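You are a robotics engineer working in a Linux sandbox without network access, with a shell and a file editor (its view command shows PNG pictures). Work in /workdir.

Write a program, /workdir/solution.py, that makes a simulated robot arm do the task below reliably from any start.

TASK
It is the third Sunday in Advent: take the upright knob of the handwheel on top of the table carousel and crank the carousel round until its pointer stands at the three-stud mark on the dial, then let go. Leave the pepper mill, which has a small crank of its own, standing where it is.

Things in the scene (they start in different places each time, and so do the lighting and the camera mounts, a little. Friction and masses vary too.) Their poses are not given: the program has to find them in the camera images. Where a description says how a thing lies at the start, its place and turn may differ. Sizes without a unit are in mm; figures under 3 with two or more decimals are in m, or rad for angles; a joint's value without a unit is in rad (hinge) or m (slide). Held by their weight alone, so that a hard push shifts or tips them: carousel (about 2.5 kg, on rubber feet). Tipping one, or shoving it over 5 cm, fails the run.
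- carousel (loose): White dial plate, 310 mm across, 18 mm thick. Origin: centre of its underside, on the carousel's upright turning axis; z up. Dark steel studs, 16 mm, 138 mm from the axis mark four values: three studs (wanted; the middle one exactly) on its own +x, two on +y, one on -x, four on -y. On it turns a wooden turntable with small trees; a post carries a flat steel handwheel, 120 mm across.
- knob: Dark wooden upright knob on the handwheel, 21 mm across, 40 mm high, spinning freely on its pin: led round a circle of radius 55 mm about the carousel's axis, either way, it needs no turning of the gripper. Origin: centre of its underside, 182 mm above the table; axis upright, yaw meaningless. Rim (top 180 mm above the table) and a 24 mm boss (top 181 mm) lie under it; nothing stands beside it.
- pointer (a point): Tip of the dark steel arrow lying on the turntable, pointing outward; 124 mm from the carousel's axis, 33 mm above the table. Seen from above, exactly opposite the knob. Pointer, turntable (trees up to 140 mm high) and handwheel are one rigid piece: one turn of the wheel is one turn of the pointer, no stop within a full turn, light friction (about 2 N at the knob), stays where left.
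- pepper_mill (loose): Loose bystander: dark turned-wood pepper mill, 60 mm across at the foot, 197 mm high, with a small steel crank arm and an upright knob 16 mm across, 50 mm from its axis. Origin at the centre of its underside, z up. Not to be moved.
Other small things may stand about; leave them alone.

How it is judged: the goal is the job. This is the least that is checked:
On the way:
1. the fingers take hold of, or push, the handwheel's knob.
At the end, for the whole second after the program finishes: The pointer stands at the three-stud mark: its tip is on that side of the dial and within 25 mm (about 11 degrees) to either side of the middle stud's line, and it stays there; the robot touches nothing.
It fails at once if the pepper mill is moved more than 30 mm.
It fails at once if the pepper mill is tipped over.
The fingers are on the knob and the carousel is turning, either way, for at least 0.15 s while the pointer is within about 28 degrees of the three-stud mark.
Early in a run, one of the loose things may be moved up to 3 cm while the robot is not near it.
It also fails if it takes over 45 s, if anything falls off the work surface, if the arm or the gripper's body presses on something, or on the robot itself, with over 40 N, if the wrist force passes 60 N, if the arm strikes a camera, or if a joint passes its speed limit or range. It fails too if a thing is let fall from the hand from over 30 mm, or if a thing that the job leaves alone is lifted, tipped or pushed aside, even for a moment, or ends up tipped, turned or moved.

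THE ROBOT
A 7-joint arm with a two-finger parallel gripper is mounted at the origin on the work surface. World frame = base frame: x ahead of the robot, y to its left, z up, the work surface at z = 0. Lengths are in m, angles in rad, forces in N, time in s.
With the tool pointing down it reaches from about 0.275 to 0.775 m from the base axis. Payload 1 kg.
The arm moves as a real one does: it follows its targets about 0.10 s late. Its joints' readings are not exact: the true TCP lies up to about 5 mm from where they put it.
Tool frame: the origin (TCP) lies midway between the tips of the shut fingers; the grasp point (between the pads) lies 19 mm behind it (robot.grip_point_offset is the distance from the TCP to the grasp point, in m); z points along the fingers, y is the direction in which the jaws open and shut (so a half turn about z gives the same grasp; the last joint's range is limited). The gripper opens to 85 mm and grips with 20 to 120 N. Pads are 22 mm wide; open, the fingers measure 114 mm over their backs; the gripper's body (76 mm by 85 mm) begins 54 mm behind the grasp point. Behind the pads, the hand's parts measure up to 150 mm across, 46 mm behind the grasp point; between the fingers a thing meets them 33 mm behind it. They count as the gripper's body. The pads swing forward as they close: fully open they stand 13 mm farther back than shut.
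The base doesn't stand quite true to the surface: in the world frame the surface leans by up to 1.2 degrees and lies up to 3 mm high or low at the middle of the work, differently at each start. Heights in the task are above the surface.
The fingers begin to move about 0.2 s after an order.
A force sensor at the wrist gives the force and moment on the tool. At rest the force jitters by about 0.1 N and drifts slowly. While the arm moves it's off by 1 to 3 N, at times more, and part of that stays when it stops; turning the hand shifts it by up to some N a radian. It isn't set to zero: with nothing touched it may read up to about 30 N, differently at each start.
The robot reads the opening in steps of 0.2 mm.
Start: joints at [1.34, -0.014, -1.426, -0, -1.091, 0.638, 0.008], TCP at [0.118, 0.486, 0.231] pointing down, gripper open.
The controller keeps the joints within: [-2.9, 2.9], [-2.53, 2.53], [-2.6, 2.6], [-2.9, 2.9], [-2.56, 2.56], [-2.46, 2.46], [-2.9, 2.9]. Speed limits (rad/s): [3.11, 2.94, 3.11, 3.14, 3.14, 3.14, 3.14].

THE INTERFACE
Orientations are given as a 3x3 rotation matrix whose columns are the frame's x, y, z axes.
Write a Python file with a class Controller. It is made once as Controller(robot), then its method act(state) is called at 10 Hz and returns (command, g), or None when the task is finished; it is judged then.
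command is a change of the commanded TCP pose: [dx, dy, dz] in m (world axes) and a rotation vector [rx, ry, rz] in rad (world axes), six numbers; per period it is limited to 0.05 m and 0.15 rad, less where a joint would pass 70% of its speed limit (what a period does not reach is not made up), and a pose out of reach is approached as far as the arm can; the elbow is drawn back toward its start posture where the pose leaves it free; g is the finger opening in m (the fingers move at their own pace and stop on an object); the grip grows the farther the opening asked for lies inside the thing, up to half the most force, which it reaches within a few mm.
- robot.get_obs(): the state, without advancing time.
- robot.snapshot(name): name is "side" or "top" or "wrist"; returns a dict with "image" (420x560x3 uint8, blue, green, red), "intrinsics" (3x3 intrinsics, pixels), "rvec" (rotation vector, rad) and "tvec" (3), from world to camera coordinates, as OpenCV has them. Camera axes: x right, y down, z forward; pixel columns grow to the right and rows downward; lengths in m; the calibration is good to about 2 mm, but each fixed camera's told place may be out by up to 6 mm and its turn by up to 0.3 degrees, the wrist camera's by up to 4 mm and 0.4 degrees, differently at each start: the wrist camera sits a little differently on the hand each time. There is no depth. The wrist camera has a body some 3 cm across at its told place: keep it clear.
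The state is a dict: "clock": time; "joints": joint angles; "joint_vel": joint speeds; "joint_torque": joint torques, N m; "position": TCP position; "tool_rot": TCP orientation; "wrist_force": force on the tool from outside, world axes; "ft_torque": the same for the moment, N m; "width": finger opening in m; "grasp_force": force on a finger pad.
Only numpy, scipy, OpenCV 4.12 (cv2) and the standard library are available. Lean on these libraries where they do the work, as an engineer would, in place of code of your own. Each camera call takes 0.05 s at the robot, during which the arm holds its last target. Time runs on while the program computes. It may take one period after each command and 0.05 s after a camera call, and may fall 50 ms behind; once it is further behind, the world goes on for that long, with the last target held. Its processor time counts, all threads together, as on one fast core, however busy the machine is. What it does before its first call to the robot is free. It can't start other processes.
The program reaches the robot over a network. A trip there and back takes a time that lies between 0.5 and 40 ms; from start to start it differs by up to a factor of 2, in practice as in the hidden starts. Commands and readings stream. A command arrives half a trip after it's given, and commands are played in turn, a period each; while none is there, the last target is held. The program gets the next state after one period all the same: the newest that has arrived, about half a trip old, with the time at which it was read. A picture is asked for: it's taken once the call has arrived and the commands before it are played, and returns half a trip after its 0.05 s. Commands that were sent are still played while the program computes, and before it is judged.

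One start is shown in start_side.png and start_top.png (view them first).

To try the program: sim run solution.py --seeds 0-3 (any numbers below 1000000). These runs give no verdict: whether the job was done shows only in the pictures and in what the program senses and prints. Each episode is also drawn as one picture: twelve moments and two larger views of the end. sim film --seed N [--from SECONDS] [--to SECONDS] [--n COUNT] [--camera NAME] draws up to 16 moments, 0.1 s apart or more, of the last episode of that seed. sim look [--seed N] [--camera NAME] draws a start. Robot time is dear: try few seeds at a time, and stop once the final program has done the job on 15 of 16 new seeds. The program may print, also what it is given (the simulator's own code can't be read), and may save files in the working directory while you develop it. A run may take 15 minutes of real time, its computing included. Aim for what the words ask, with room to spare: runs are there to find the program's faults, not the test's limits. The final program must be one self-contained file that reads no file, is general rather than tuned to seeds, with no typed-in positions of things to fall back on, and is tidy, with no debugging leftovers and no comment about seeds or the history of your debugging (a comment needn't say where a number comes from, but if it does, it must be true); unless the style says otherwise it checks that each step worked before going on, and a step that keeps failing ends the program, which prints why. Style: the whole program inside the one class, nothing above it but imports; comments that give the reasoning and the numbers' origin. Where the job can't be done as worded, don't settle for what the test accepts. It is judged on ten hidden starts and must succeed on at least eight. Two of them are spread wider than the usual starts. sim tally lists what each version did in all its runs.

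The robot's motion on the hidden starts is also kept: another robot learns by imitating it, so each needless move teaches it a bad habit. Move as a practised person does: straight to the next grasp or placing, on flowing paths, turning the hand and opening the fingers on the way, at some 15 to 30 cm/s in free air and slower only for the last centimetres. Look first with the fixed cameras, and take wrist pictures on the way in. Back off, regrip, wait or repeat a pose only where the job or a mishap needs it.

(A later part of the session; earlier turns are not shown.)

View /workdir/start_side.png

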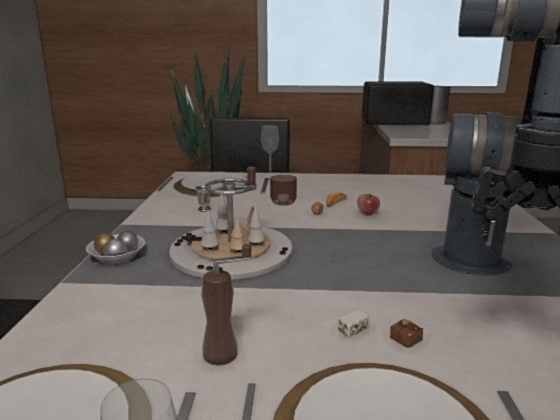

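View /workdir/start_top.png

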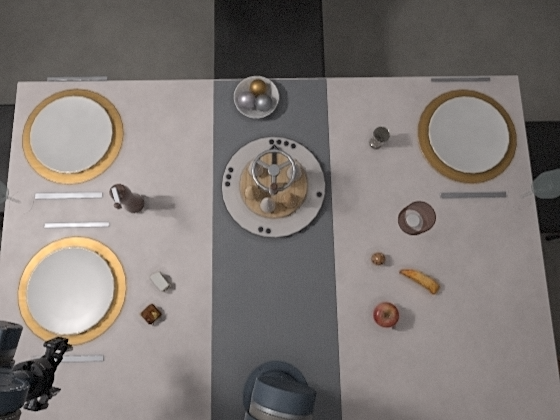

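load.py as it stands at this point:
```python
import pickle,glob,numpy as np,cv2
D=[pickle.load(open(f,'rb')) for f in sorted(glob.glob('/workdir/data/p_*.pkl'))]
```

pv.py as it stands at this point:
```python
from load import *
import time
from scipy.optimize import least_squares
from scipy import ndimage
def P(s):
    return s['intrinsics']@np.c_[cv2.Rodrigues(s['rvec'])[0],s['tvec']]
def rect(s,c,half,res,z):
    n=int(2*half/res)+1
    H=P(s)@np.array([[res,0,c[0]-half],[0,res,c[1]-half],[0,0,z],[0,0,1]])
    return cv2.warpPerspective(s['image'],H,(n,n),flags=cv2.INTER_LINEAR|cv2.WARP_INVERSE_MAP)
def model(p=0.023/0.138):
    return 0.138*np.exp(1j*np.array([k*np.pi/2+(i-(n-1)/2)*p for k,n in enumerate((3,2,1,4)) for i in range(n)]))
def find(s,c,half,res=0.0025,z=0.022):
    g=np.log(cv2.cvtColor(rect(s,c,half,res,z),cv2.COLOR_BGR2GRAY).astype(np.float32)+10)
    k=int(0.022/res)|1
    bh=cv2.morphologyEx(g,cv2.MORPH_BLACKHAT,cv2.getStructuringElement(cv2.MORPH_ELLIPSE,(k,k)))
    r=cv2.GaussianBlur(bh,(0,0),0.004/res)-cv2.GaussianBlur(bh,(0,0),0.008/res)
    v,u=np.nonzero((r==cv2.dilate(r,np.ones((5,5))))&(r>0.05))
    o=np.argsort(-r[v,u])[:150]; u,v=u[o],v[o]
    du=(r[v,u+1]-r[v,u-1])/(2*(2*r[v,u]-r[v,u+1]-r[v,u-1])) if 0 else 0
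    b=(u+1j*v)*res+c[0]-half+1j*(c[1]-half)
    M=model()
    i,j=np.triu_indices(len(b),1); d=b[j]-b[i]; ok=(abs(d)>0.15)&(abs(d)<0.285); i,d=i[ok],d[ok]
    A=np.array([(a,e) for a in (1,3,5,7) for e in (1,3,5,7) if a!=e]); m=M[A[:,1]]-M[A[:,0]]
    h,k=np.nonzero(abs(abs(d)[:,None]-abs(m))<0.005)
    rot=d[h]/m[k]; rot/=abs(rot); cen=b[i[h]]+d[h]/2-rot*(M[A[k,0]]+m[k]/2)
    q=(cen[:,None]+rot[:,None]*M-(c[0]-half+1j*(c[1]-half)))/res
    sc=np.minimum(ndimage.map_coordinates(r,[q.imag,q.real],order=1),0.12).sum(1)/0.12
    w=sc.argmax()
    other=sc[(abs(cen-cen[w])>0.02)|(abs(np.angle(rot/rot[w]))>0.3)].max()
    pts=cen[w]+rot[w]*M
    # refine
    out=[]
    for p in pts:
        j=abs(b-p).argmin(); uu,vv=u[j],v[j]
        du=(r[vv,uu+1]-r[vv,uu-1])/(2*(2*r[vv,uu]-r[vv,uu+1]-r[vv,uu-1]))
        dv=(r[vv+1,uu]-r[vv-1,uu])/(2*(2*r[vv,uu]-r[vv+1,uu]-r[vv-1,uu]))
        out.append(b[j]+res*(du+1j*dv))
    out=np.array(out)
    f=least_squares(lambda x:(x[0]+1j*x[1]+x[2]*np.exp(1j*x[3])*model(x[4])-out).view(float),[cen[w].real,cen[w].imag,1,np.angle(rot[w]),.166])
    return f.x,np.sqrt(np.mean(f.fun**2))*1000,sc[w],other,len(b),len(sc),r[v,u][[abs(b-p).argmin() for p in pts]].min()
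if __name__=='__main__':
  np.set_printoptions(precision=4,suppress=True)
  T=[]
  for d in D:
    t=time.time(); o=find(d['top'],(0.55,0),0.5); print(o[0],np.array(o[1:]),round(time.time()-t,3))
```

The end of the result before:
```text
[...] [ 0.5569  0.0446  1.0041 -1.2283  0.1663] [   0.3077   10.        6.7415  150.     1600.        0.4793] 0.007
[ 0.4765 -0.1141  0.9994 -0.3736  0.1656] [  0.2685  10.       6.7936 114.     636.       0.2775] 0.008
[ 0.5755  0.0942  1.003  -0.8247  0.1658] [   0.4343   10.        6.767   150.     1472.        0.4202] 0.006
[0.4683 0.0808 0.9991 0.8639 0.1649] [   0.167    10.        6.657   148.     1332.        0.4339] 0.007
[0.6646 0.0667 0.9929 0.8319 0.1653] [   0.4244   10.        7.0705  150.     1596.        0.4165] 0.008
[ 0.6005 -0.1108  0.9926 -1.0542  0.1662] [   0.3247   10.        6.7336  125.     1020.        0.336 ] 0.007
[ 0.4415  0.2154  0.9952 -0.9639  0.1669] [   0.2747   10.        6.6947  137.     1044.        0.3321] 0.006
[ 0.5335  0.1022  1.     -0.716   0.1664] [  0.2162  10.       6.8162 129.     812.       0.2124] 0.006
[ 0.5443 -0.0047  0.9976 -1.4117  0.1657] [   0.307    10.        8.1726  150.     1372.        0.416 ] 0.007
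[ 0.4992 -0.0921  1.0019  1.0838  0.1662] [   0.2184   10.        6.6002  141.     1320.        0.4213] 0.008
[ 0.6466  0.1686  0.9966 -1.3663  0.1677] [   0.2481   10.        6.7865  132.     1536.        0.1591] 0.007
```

```bash
cd /workdir; cat > pv2.py <<'E'
from pv import *
def samp(s,img,xy,z):
    p=P(s); h=p[:,0,None,None]*xy.real+p[:,1,None,None]*xy.imag+(p[:,2]*z+p[:,3])[:,None,None]
    return cv2.remap(img,(h[0]/h[2]).astype('f4'),(h[1]/h[2]).astype('f4'),cv2.INTER_LINEAR,borderValue=(np.nan,)*3)
th=np.radians(np.arange(360)); U=np.exp(1j*th)[:,None]
T=[]
for d in D:
    s=d['top']; x=find(s,(0.55,0),0.5)[0]; c=x[0]+1j*x[1]
    L=np.log(s['image'].astype('f4')+10); g=L.mean(2)
    ins=np.array([.07,.08,.09,.1,.11,.118,.105+.008j,.105-.008j])
    out=np.array([.07+.014j,.08+.014j,.07-.014j,.08-.014j,.12+.016j,.12-.016j])
    a=samp(s,g,c-U*out,.033).mean(1)-samp(s,g,c-U*ins,.033).mean(1)
    ring=np.r_[0,0.006*np.exp(2j*np.pi*np.arange(6)/6)]
    k=samp(s,g,c+U*(.055+ring),.215).mean(1); k=np.median(k)-k
    red=samp(s,L[...,2]-L[...,1],c+U*(.055+ring),.215).mean(1)
    tot=a+k
    w=tot.argmax(); far=abs(np.angle(U[:,0]/U[w,0]))>.35
    print(a.argmax(),k.argmax(),w,'%.2f %.2f | %.2f %.2f | %.2f %.2f red %.2f'%(a[w],a[far].max(),k[w],k[far].max(),tot[w],tot[far].max(),red[w]), 'turn %.0f'%np.degrees(np.angle(-np.exp(1j*x[3])/U[w,0])))
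    X,Y=np.meshgrid(np.arange(0.03,.16,.0005),np.arange(-.05,.05,.0005))
    T.append(samp(s,s['image'],c-U[a.argmax()]*(X+1j*Y),.033))
cv2.imwrite('z.png',np.vstack([np.hstack(T[i*4:i*4+4]) for i in range(4)]))
E
python3 pv2.py
```

View /workdir/z.png

```text
345 337 343 0.76 0.46 | 0.51 0.35 | 1.28 0.78 red 0.20 turn 114
215 29 31 0.50 0.61 | 0.79 0.25 | 1.28 0.83 red 0.15 turn -134
284 275 282 0.98 0.42 | 0.54 0.36 | 1.52 0.56 red 0.19 turn -88
224 229 224 0.44 0.22 | 0.57 0.33 | 1.01 0.40 red 0.21 turn -81
309 308 309 0.72 0.56 | 0.44 0.24 | 1.16 0.73 red 0.19 turn 159
311 301 310 1.11 0.43 | 0.58 0.62 | 1.69 0.59 red 0.19 turn 160
81 78 80 0.54 0.16 | 0.41 0.21 | 0.95 0.25 red 0.15 turn 79
269 263 269 0.88 0.21 | 0.43 0.49 | 1.32 0.68 red 0.21 turn -136
129 134 130 0.94 0.20 | 0.72 0.15 | 1.66 0.25 red 0.29 turn 99
92 101 96 0.80 0.48 | 1.03 0.37 | 1.83 0.60 red 0.30 turn 132
297 299 297 0.67 0.39 | 0.53 0.30 | 1.20 0.28 red 0.17 turn -177
271 265 269 0.58 0.24 | 0.66 0.31 | 1.24 0.22 red 0.17 turn -144
224 228 225 0.48 0.12 | 0.43 0.36 | 0.91 0.40 red 0.18 turn -86
198 34 198 0.78 0.22 | 0.55 0.72 | 1.33 0.81 red 0.19 turn -99
91 92 91 0.85 0.19 | 0.47 0.24 | 1.32 0.33 red 0.19 turn 151
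157 282 283 0.08 0.37 | 0.78 0.50 | 0.86 0.53 red 0.14 turn 179
```

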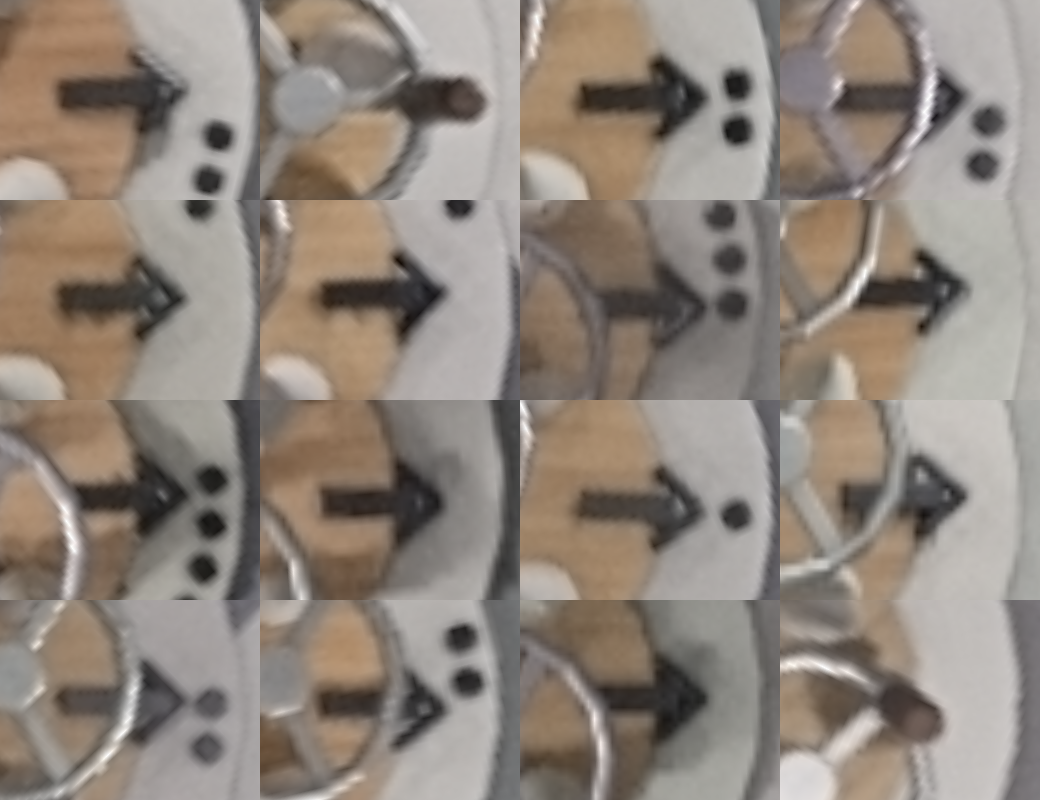

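```bash
cd /workdir; python3 - <<'E'
src=open('pv.py').read().split("if __name__")[0].replace("from load import *","import numpy as np,cv2,pickle")
src+='''
from scipy.spatial.transform import Rotation as Rot
def samp(s,img,xy,z):
    p=P(s); h=p[:,0,None,None]*xy.real+p[:,1,None,None]*xy.imag+(p[:,2]*z+p[:,3])[:,None,None]
    return cv2.remap(img,(h[0]/h[2]).astype('f4'),(h[1]/h[2]).astype('f4'),cv2.INTER_LINEAR)
class Controller:
    def __init__(s,r): s.r=r; s.g=None; s.log=[]; s.pics=[]
    def act(s,st):
        s.st=st
        if s.g is None: s.g=s.run()
        o=next(s.g,None); s.log.append((st,o))
        if o is None: pickle.dump((s.log,s.pics),open('/workdir/data/a_%d.pkl'%time.time_ns(),'wb'))
        return o
    def run(self):
        s=self.r.snapshot('top'); self.pics.append((s,self.st))
        x=find(s,(0.55,0),0.5)[0]; c=x[0]+1j*x[1]
        th=np.radians(np.arange(360)); U=np.exp(1j*th)[:,None]
        g=np.log(s['image'].astype('f4')+10).mean(2)
        ins=np.array([.07,.08,.09,.1,.11,.118,.105+.008j,.105-.008j])
        out=np.array([.07+.014j,.08+.014j,.07-.014j,.08-.014j,.12+.016j,.12-.016j])
        a=samp(s,g,c-U*out,.033).mean(1)-samp(s,g,c-U*ins,.033).mean(1)
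        ring=np.r_[0,0.006*np.exp(2j*np.pi*np.arange(6)/6)]
        k=-samp(s,g,c+U*(.055+ring),.215).mean(1)
        t=th[(a+k).argmax()]; K=c+.055*np.exp(1j*t)
        p0=self.st['position'].copy(); R0=self.st['tool_rot']; y0=np.arctan2(R0[1,0],R0[0,0])
        y1=(t-0.4+np.pi/2)%np.pi-np.pi/2+0.4
        print(x,t,y1)
        G=np.array([K.real,K.imag,.245]); p=p0; y=y0; N=34
        for i in range(1,N+5):
            sm=lambda u:(lambda u:u*u*(3-2*u))(np.clip(u,0,1))
            q=p0+(G-p0)*sm(i/29); q[2]=p0[2]+(.31-p0[2])*sm(i/12)+(G[2]-.31)*sm((i-23)/11)
            yy=y0+(y1-y0)*sm(i/25)
            if i in (20,24,28,32,38): self.pics.append((self.r.snapshot('wrist'),self.r.get_obs()))
            yield np.r_[q-p,0,0,yy-y],(0.085 if i<29 else 0.05)
            p=q;y=yy
        print(p,self.st['position'])
'''
open('probe2.py','w').write(src)
E
sim run probe2.py --seeds 0-3; python3 -c "
import pickle,glob,numpy as np,cv2
A=[pickle.load(open(f,'rb')) for f in sorted(glob.glob('data/a_*'))]
cv2.imwrite('z.png',np.hstack([np.vstack([p[0]['image'] for p in a[1][1:]]) for a in A]))
np.set_printoptions(precision=4,suppress=True,linewidth=160)
p=A[0][0][0][0]['position'].copy()
for st,o in A[0][0]:
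  print('%.3f'%st['clock'],st['position'],(p-st['position'])*1000,st['wrist_force'].round(1),st['width'])
  if o: p+=o[0][:3]
"
```

View /workdir/z.png

```text
seed 0: ran (5.41 s)
  peaks (forces smoothed over 0.04 s; joint_speed as a share of its limit): {'wrist_N': 2.01, 'joint_speed': 0.31}
  printed:
    [ 0.60717284 -0.0830675   1.0009043  -1.45490991  0.16522448] 5.98647933434055 -0.29670597283903655
    [ 0.6597696  -0.09914794  0.245     ] [ 0.65997997 -0.09886136  0.24516885]
seed 1: ran (5.41 s)
  peaks (forces smoothed over 0.04 s; joint_speed as a share of its limit): {'wrist_N': 1.35, 'joint_speed': 0.17}
  printed:
    [0.55426735 0.23033045 0.99162972 1.34159033 0.16607287] 0.5410520681182421 0.5410520681182421
    [0.60141156 0.25865754 0.245     ] [0.60150755 0.25894184 0.24537994]
seed 2: ran (5.41 s)
  peaks (forces smoothed over 0.04 s; joint_speed as a share of its limit): {'wrist_N': 1.72, 'joint_speed': 0.26}
  printed:
    [ 0.55687927  0.04455472  1.00406567 -1.2282529   0.16629547] 5.410520681182422 -0.872664625997165
    [0.59223259 0.00242228 0.245     ] [0.59224066 0.0026994  0.2451842 ]
seed 3: ran (5.41 s)
  peaks (forces smoothed over 0.04 s; joint_speed as a share of its limit): {'wrist_N': 2.15, 'joint_speed': 0.4}
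  printed:
    [ 0.6506964  -0.11600693  1.00256791  0.24455134  0.16633558] 4.9218284906240095 1.780235837034216
    [ 0.66213154 -0.16980505  0.245     ] [ 0.66254572 -0.16947397  0.24581068]
seed 0 drawn, picture: /workdir/pics/film_20_0.png
seed 1 drawn, picture: /workdir/pics/film_20_1.png
seed 2 drawn, picture: /workdir/pics/film_20_2.png
seed 3 drawn, picture: /workdir/pics/film_20_3.png
4 run
0.000 [0.1182 0.4855 0.2307] [0. 0. 0.] [ 4.2 -0.1  0.3] 0.085332
0.150 [0.1182 0.4855 0.2307] [ 1.9071 -2.2435  1.5449] [3.9 0.  0.3] 0.085332
0.250 [0.12   0.4842 0.2327] [ 5.5375 -7.6144  3.8769] [ 3.1  0.8 -0.8] 0.085332
0.350 [0.1262 0.4787 0.2391] [  8.2175 -12.7902   3.9716] [ 3.1  0.6 -0.9] 0.08502
0.450 [0.1358 0.4675 0.2463] [ 10.6009 -15.9416   4.9042] [ 3.6 -0.3 -0.4] 0.08502
0.550 [0.148  0.4527 0.2544] [ 13.1028 -18.9067   6.0704] [3.8 1.  1.5] 0.08502
0.650 [0.163  0.4348 0.2638] [ 15.4326 -21.8117   6.5849] [4.7 0.9 0.9] 0.08502
0.750 [0.1805 0.4139 0.2737] [ 17.4575 -24.5308   6.4664] [3.9 0.3 1.1] 0.08502
0.850 [0.2003 0.3903 0.2837] [ 19.2309 -26.8477   5.7843] [ 4.4  4.7 -0.9] 0.08502
0.950 [0.2221 0.3641 0.293 ] [ 20.7172 -28.8133   4.6057] [ 4.2  0.5 -0.4] 0.08502
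1.050 [0.2456 0.336  0.3012] [ 21.9872 -30.5477   2.8953] [ 3.6  1.3 -2.5] 0.08502
1.150 [0.2706 0.3061 0.3078] [ 22.9682 -31.9287   0.6595] [ 3.4  0.9 -0.1] 0.08502
1.250 [0.2967 0.2745 0.3115] [ 23.8555 -32.7504  -1.5377] [ 3.5 -0.7  2.1] 0.08502
1.350 [0.3227 0.2411 0.312 ] [ 25.4276 -32.5963  -1.9925] [ 3.6 -1.1  3.1] 0.08502
1.450 [0.3476 0.2062 0.3124] [ 28.5177 -31.4264  -2.3804] [ 6.5 -1.1  0.9] 0.08502
1.550 [0.3754 0.1727 0.313 ] [ 28.8532 -31.7733  -3.0248] [ 4.9 -2.9 -0.5] 0.08502
1.650 [0.4033 0.139  0.3132] [ 28.875  -31.828   -3.2139] [ 2.1 -0.   1.6] 0.08502
1.750 [0.4311 0.1054 0.3133] [ 28.7113 -31.4857  -3.3208] [ 5.4 -1.6  1.8] 0.08502
1.850 [0.4585 0.0724 0.3134] [ 28.2448 -30.8656  -3.4156] [ 3.6 -3.   0.7] 0.08502
1.950 [0.4852 0.0401 0.3136] [ 27.4666 -29.9205  -3.5718] [ 5.4 -3.3  0.3] 0.08502
2.100 [0.515 0.004 0.313] [ 22.4723 -23.6812  -2.9593] [1.8 0.8 0.8] 0.08502
2.200 [ 0.5349 -0.0198  0.3139] [ 25.9249 -27.9557  -3.8723] [4.1 0.8 0. ] 0.08502
2.300 [ 0.5588 -0.0479  0.3147] [ 23.549  -25.7688  -4.6519] [ 6.9 -1.   0.2] 0.08502
2.400 [ 0.5806 -0.0743  0.3144] [ 21.3434 -22.9529  -4.4186] [ 4.  -1.2  3.6] 0.08502
2.558 [ 0.6034 -0.1018  0.3131] [ 15.8432 -16.2523  -4.5896] [2.8 0.8 0.4] 0.08502
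2.658 [ 0.6166 -0.1176  0.3127] [ 17.3662 -18.2507  -8.3949] [ 5.8  0.7 -1.9] 0.08502
2.758 [ 0.6323 -0.1357  0.3095] [ 13.5961 -14.5438 -11.4092] [5.5 0.  1.1] 0.08502
2.858 [ 0.6444 -0.1504  0.3028] [ 10.3093 -10.4866 -12.2999] [ 5.  -1.1  0.3] 0.08502
3.008 [ 0.6542 -0.1623  0.2921] [  6.0796  -5.1937 -10.2126] [ 3.3 -0.2  0.3] 0.08502
3.108 [ 0.6586 -0.1665  0.2851] [  3.5046  -3.345  -11.9834] [ 2.5  0.6 -0.5] 0.08502
3.208 [ 0.6618 -0.1691  0.2779] [  0.356   -0.7141 -13.3614] [ 4.  -1.1  0.6] 0.08502
3.308 [ 0.6626 -0.1695  0.2678] [ -0.4858  -0.3173 -10.9208] [ 4.8 -1.1  0.6] 0.072852
3.458 [ 0.6609 -0.169   0.2542] [ 1.2048 -0.7854 -3.5494] [ 3.4  0.1 -0.3] 0.051324
3.558 [ 0.6621 -0.1693  0.2495] [ 0.0401 -0.5025 -2.9513] [3.6 0.2 0.7] 0.050076
3.658 [ 0.6619 -0.1693  0.2447] [ 0.2439 -0.5218  0.3079] [ 4.4 -0.3  0. ] 0.050076
3.758 [ 0.6617 -0.1692  0.2431] [ 0.43   -0.6055  1.8772] [ 4.1 -0.  -0. ] 0.050076
3.858 [ 0.6621 -0.1693  0.2444] [ 0.0513 -0.5074  0.6363] [ 3.9  0.3 -0.1] 0.050076
3.958 [ 0.6623 -0.1694  0.2453] [-0.2031 -0.442  -0.3018] [ 4.2 -0.2  0.3] 0.050076
4.108 [ 0.6625 -0.1695  0.2458] [-0.4142 -0.3311 -0.8107] [ 4.1 -0.   0.2] 0.050076
```

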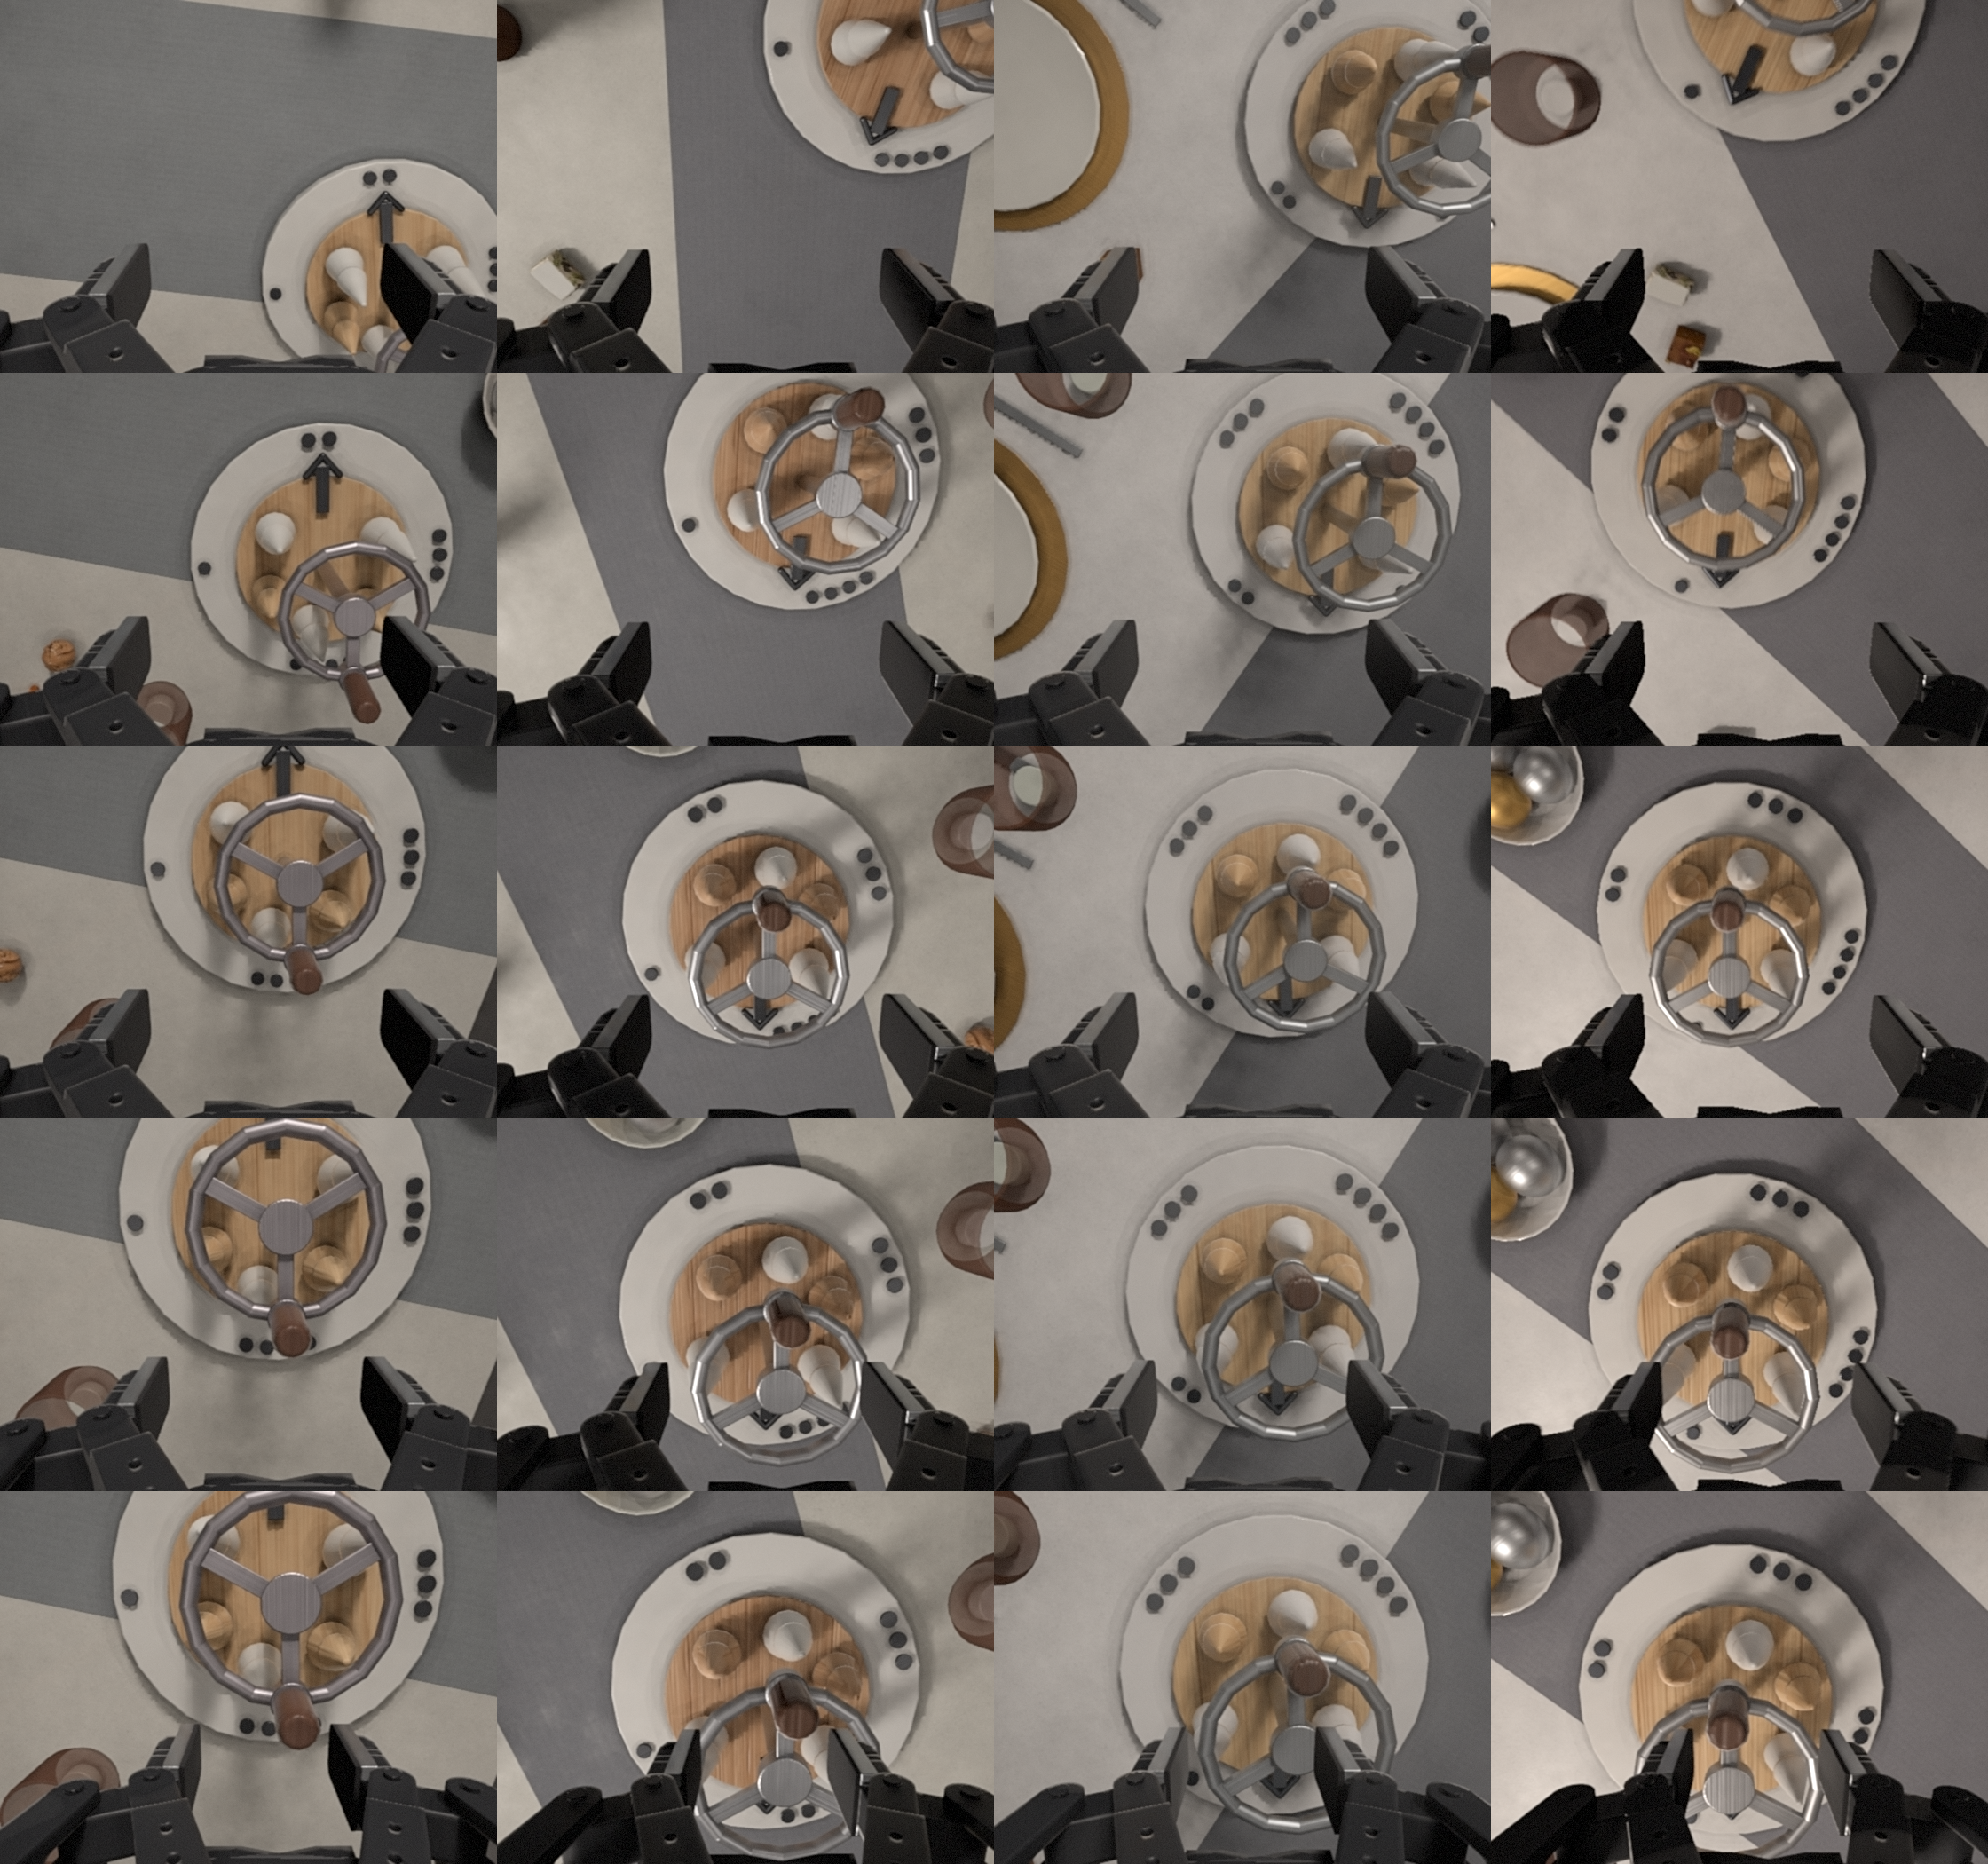

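```bash
cd /workdir; cat > pv3.py <<'E'
from pv import *
A=[pickle.load(open(f,'rb')) for f in sorted(glob.glob('data/a_*'))]
np.set_printoptions(precision=4,suppress=True,linewidth=160)
T=[]
for a in A:
    x=find(a[1][0][0],(0.55,0),.5)[0]; print(x)
    for s,st in a[1][3:6]:
        o=find(s,x[:2],.22,res=.0015); print('  ',o[0],np.array(o[1:]))
    s=a[1][3][0]
    im=rect(s,x[:2],.09,.0002,.18)
    T.append(im)
cv2.imwrite('z.png',np.vstack([np.hstack(T[:2]),np.hstack(T[2:])]))
T=[]
for d in D[:6]:
    s=d['wrist']; st=d['st']; im=cv2.resize(s['image'],None,fx=3,fy=3,interpolation=cv2.INTER_CUBIC)
    for sg in(1,-1):
        q=np.array([[.011,1,-.05],[.011,1,-.013],[-.011,1,-.013],[-.011,1,-.05]]); q[:,1]=sg*st['width']/2
        h=np.c_[q@st['tool_rot'].T+st['position'],np.ones(4)]@P(s).T
        cv2.polylines(im,[((h[:,:2]/h[:,2:]+.5)*3).astype(int)],True,(0,255,0))
    T.append(im[780:1200,330:1500])
cv2.imwrite('z2.png',np.vstack([np.hstack(T[i*2:i*2+2]) for i in range(3)]))
E
python3 pv3.py
```

View /workdir/z.png

View /workdir/z2.png

```text
[ 0.6507 -0.116   1.0026  0.2446  0.1663]
   [ 0.675  -0.1218  0.9426  0.2526  0.1724] [   6.7425    6.1107    4.8198   75.     1024.        0.052 ]
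   [ 0.6801 -0.1343  0.9004  0.2588  0.2045] [  16.0608    6.2372    5.2575   83.     1380.        0.0755]
   [ 0.6811 -0.1321  0.8902  0.2765  0.2256] [  15.9925    5.7138    5.1069   82.     1388.        0.0572]
[ 0.6072 -0.0831  1.0009 -1.4549  0.1652]
   [ 0.6002 -0.0801  1.0035 -1.4368  0.1715] [   1.6032    8.9112    6.7326   89.     1552.        0.1047]
   [ 0.6012 -0.0984  0.9981 -1.4317  0.1735] [   3.0556    7.1126    6.2977  111.     2428.        0.2203]
   [ 0.602  -0.0963  1.016  -1.4421  0.1796] [   6.5529    7.5256    6.8464  107.     2396.        0.2153]
[0.5543 0.2303 0.9916 1.3416 0.1661]
   [0.5802 0.2166 1.0092 1.3625 0.1671] [   2.3436    8.7226    7.9285   76.     1132.        0.2265]
   [0.5827 0.2206 0.9753 1.3622 0.1691] [   4.8935    9.0078    5.5243   91.     1596.        0.2245]
   [0.5786 0.2182 1.0104 1.3589 0.1648] [   3.5543    9.0966    7.8884   93.     1688.        0.1774]
[ 0.5569  0.0446  1.0041 -1.2283  0.1663]
   [ 0.5626  0.0587  0.9962 -1.219   0.1682] [   0.5818   10.        8.1491   92.     1740.        0.2494]
   [ 0.5625  0.0591  0.9954 -1.2209  0.1679] [   0.6414   10.        7.2113  107.     2416.        0.2924]
   [ 0.5616  0.0583  1.0001 -1.2064  0.1539] [   2.176     7.9805    6.659   105.     2388.        0.1731]
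```

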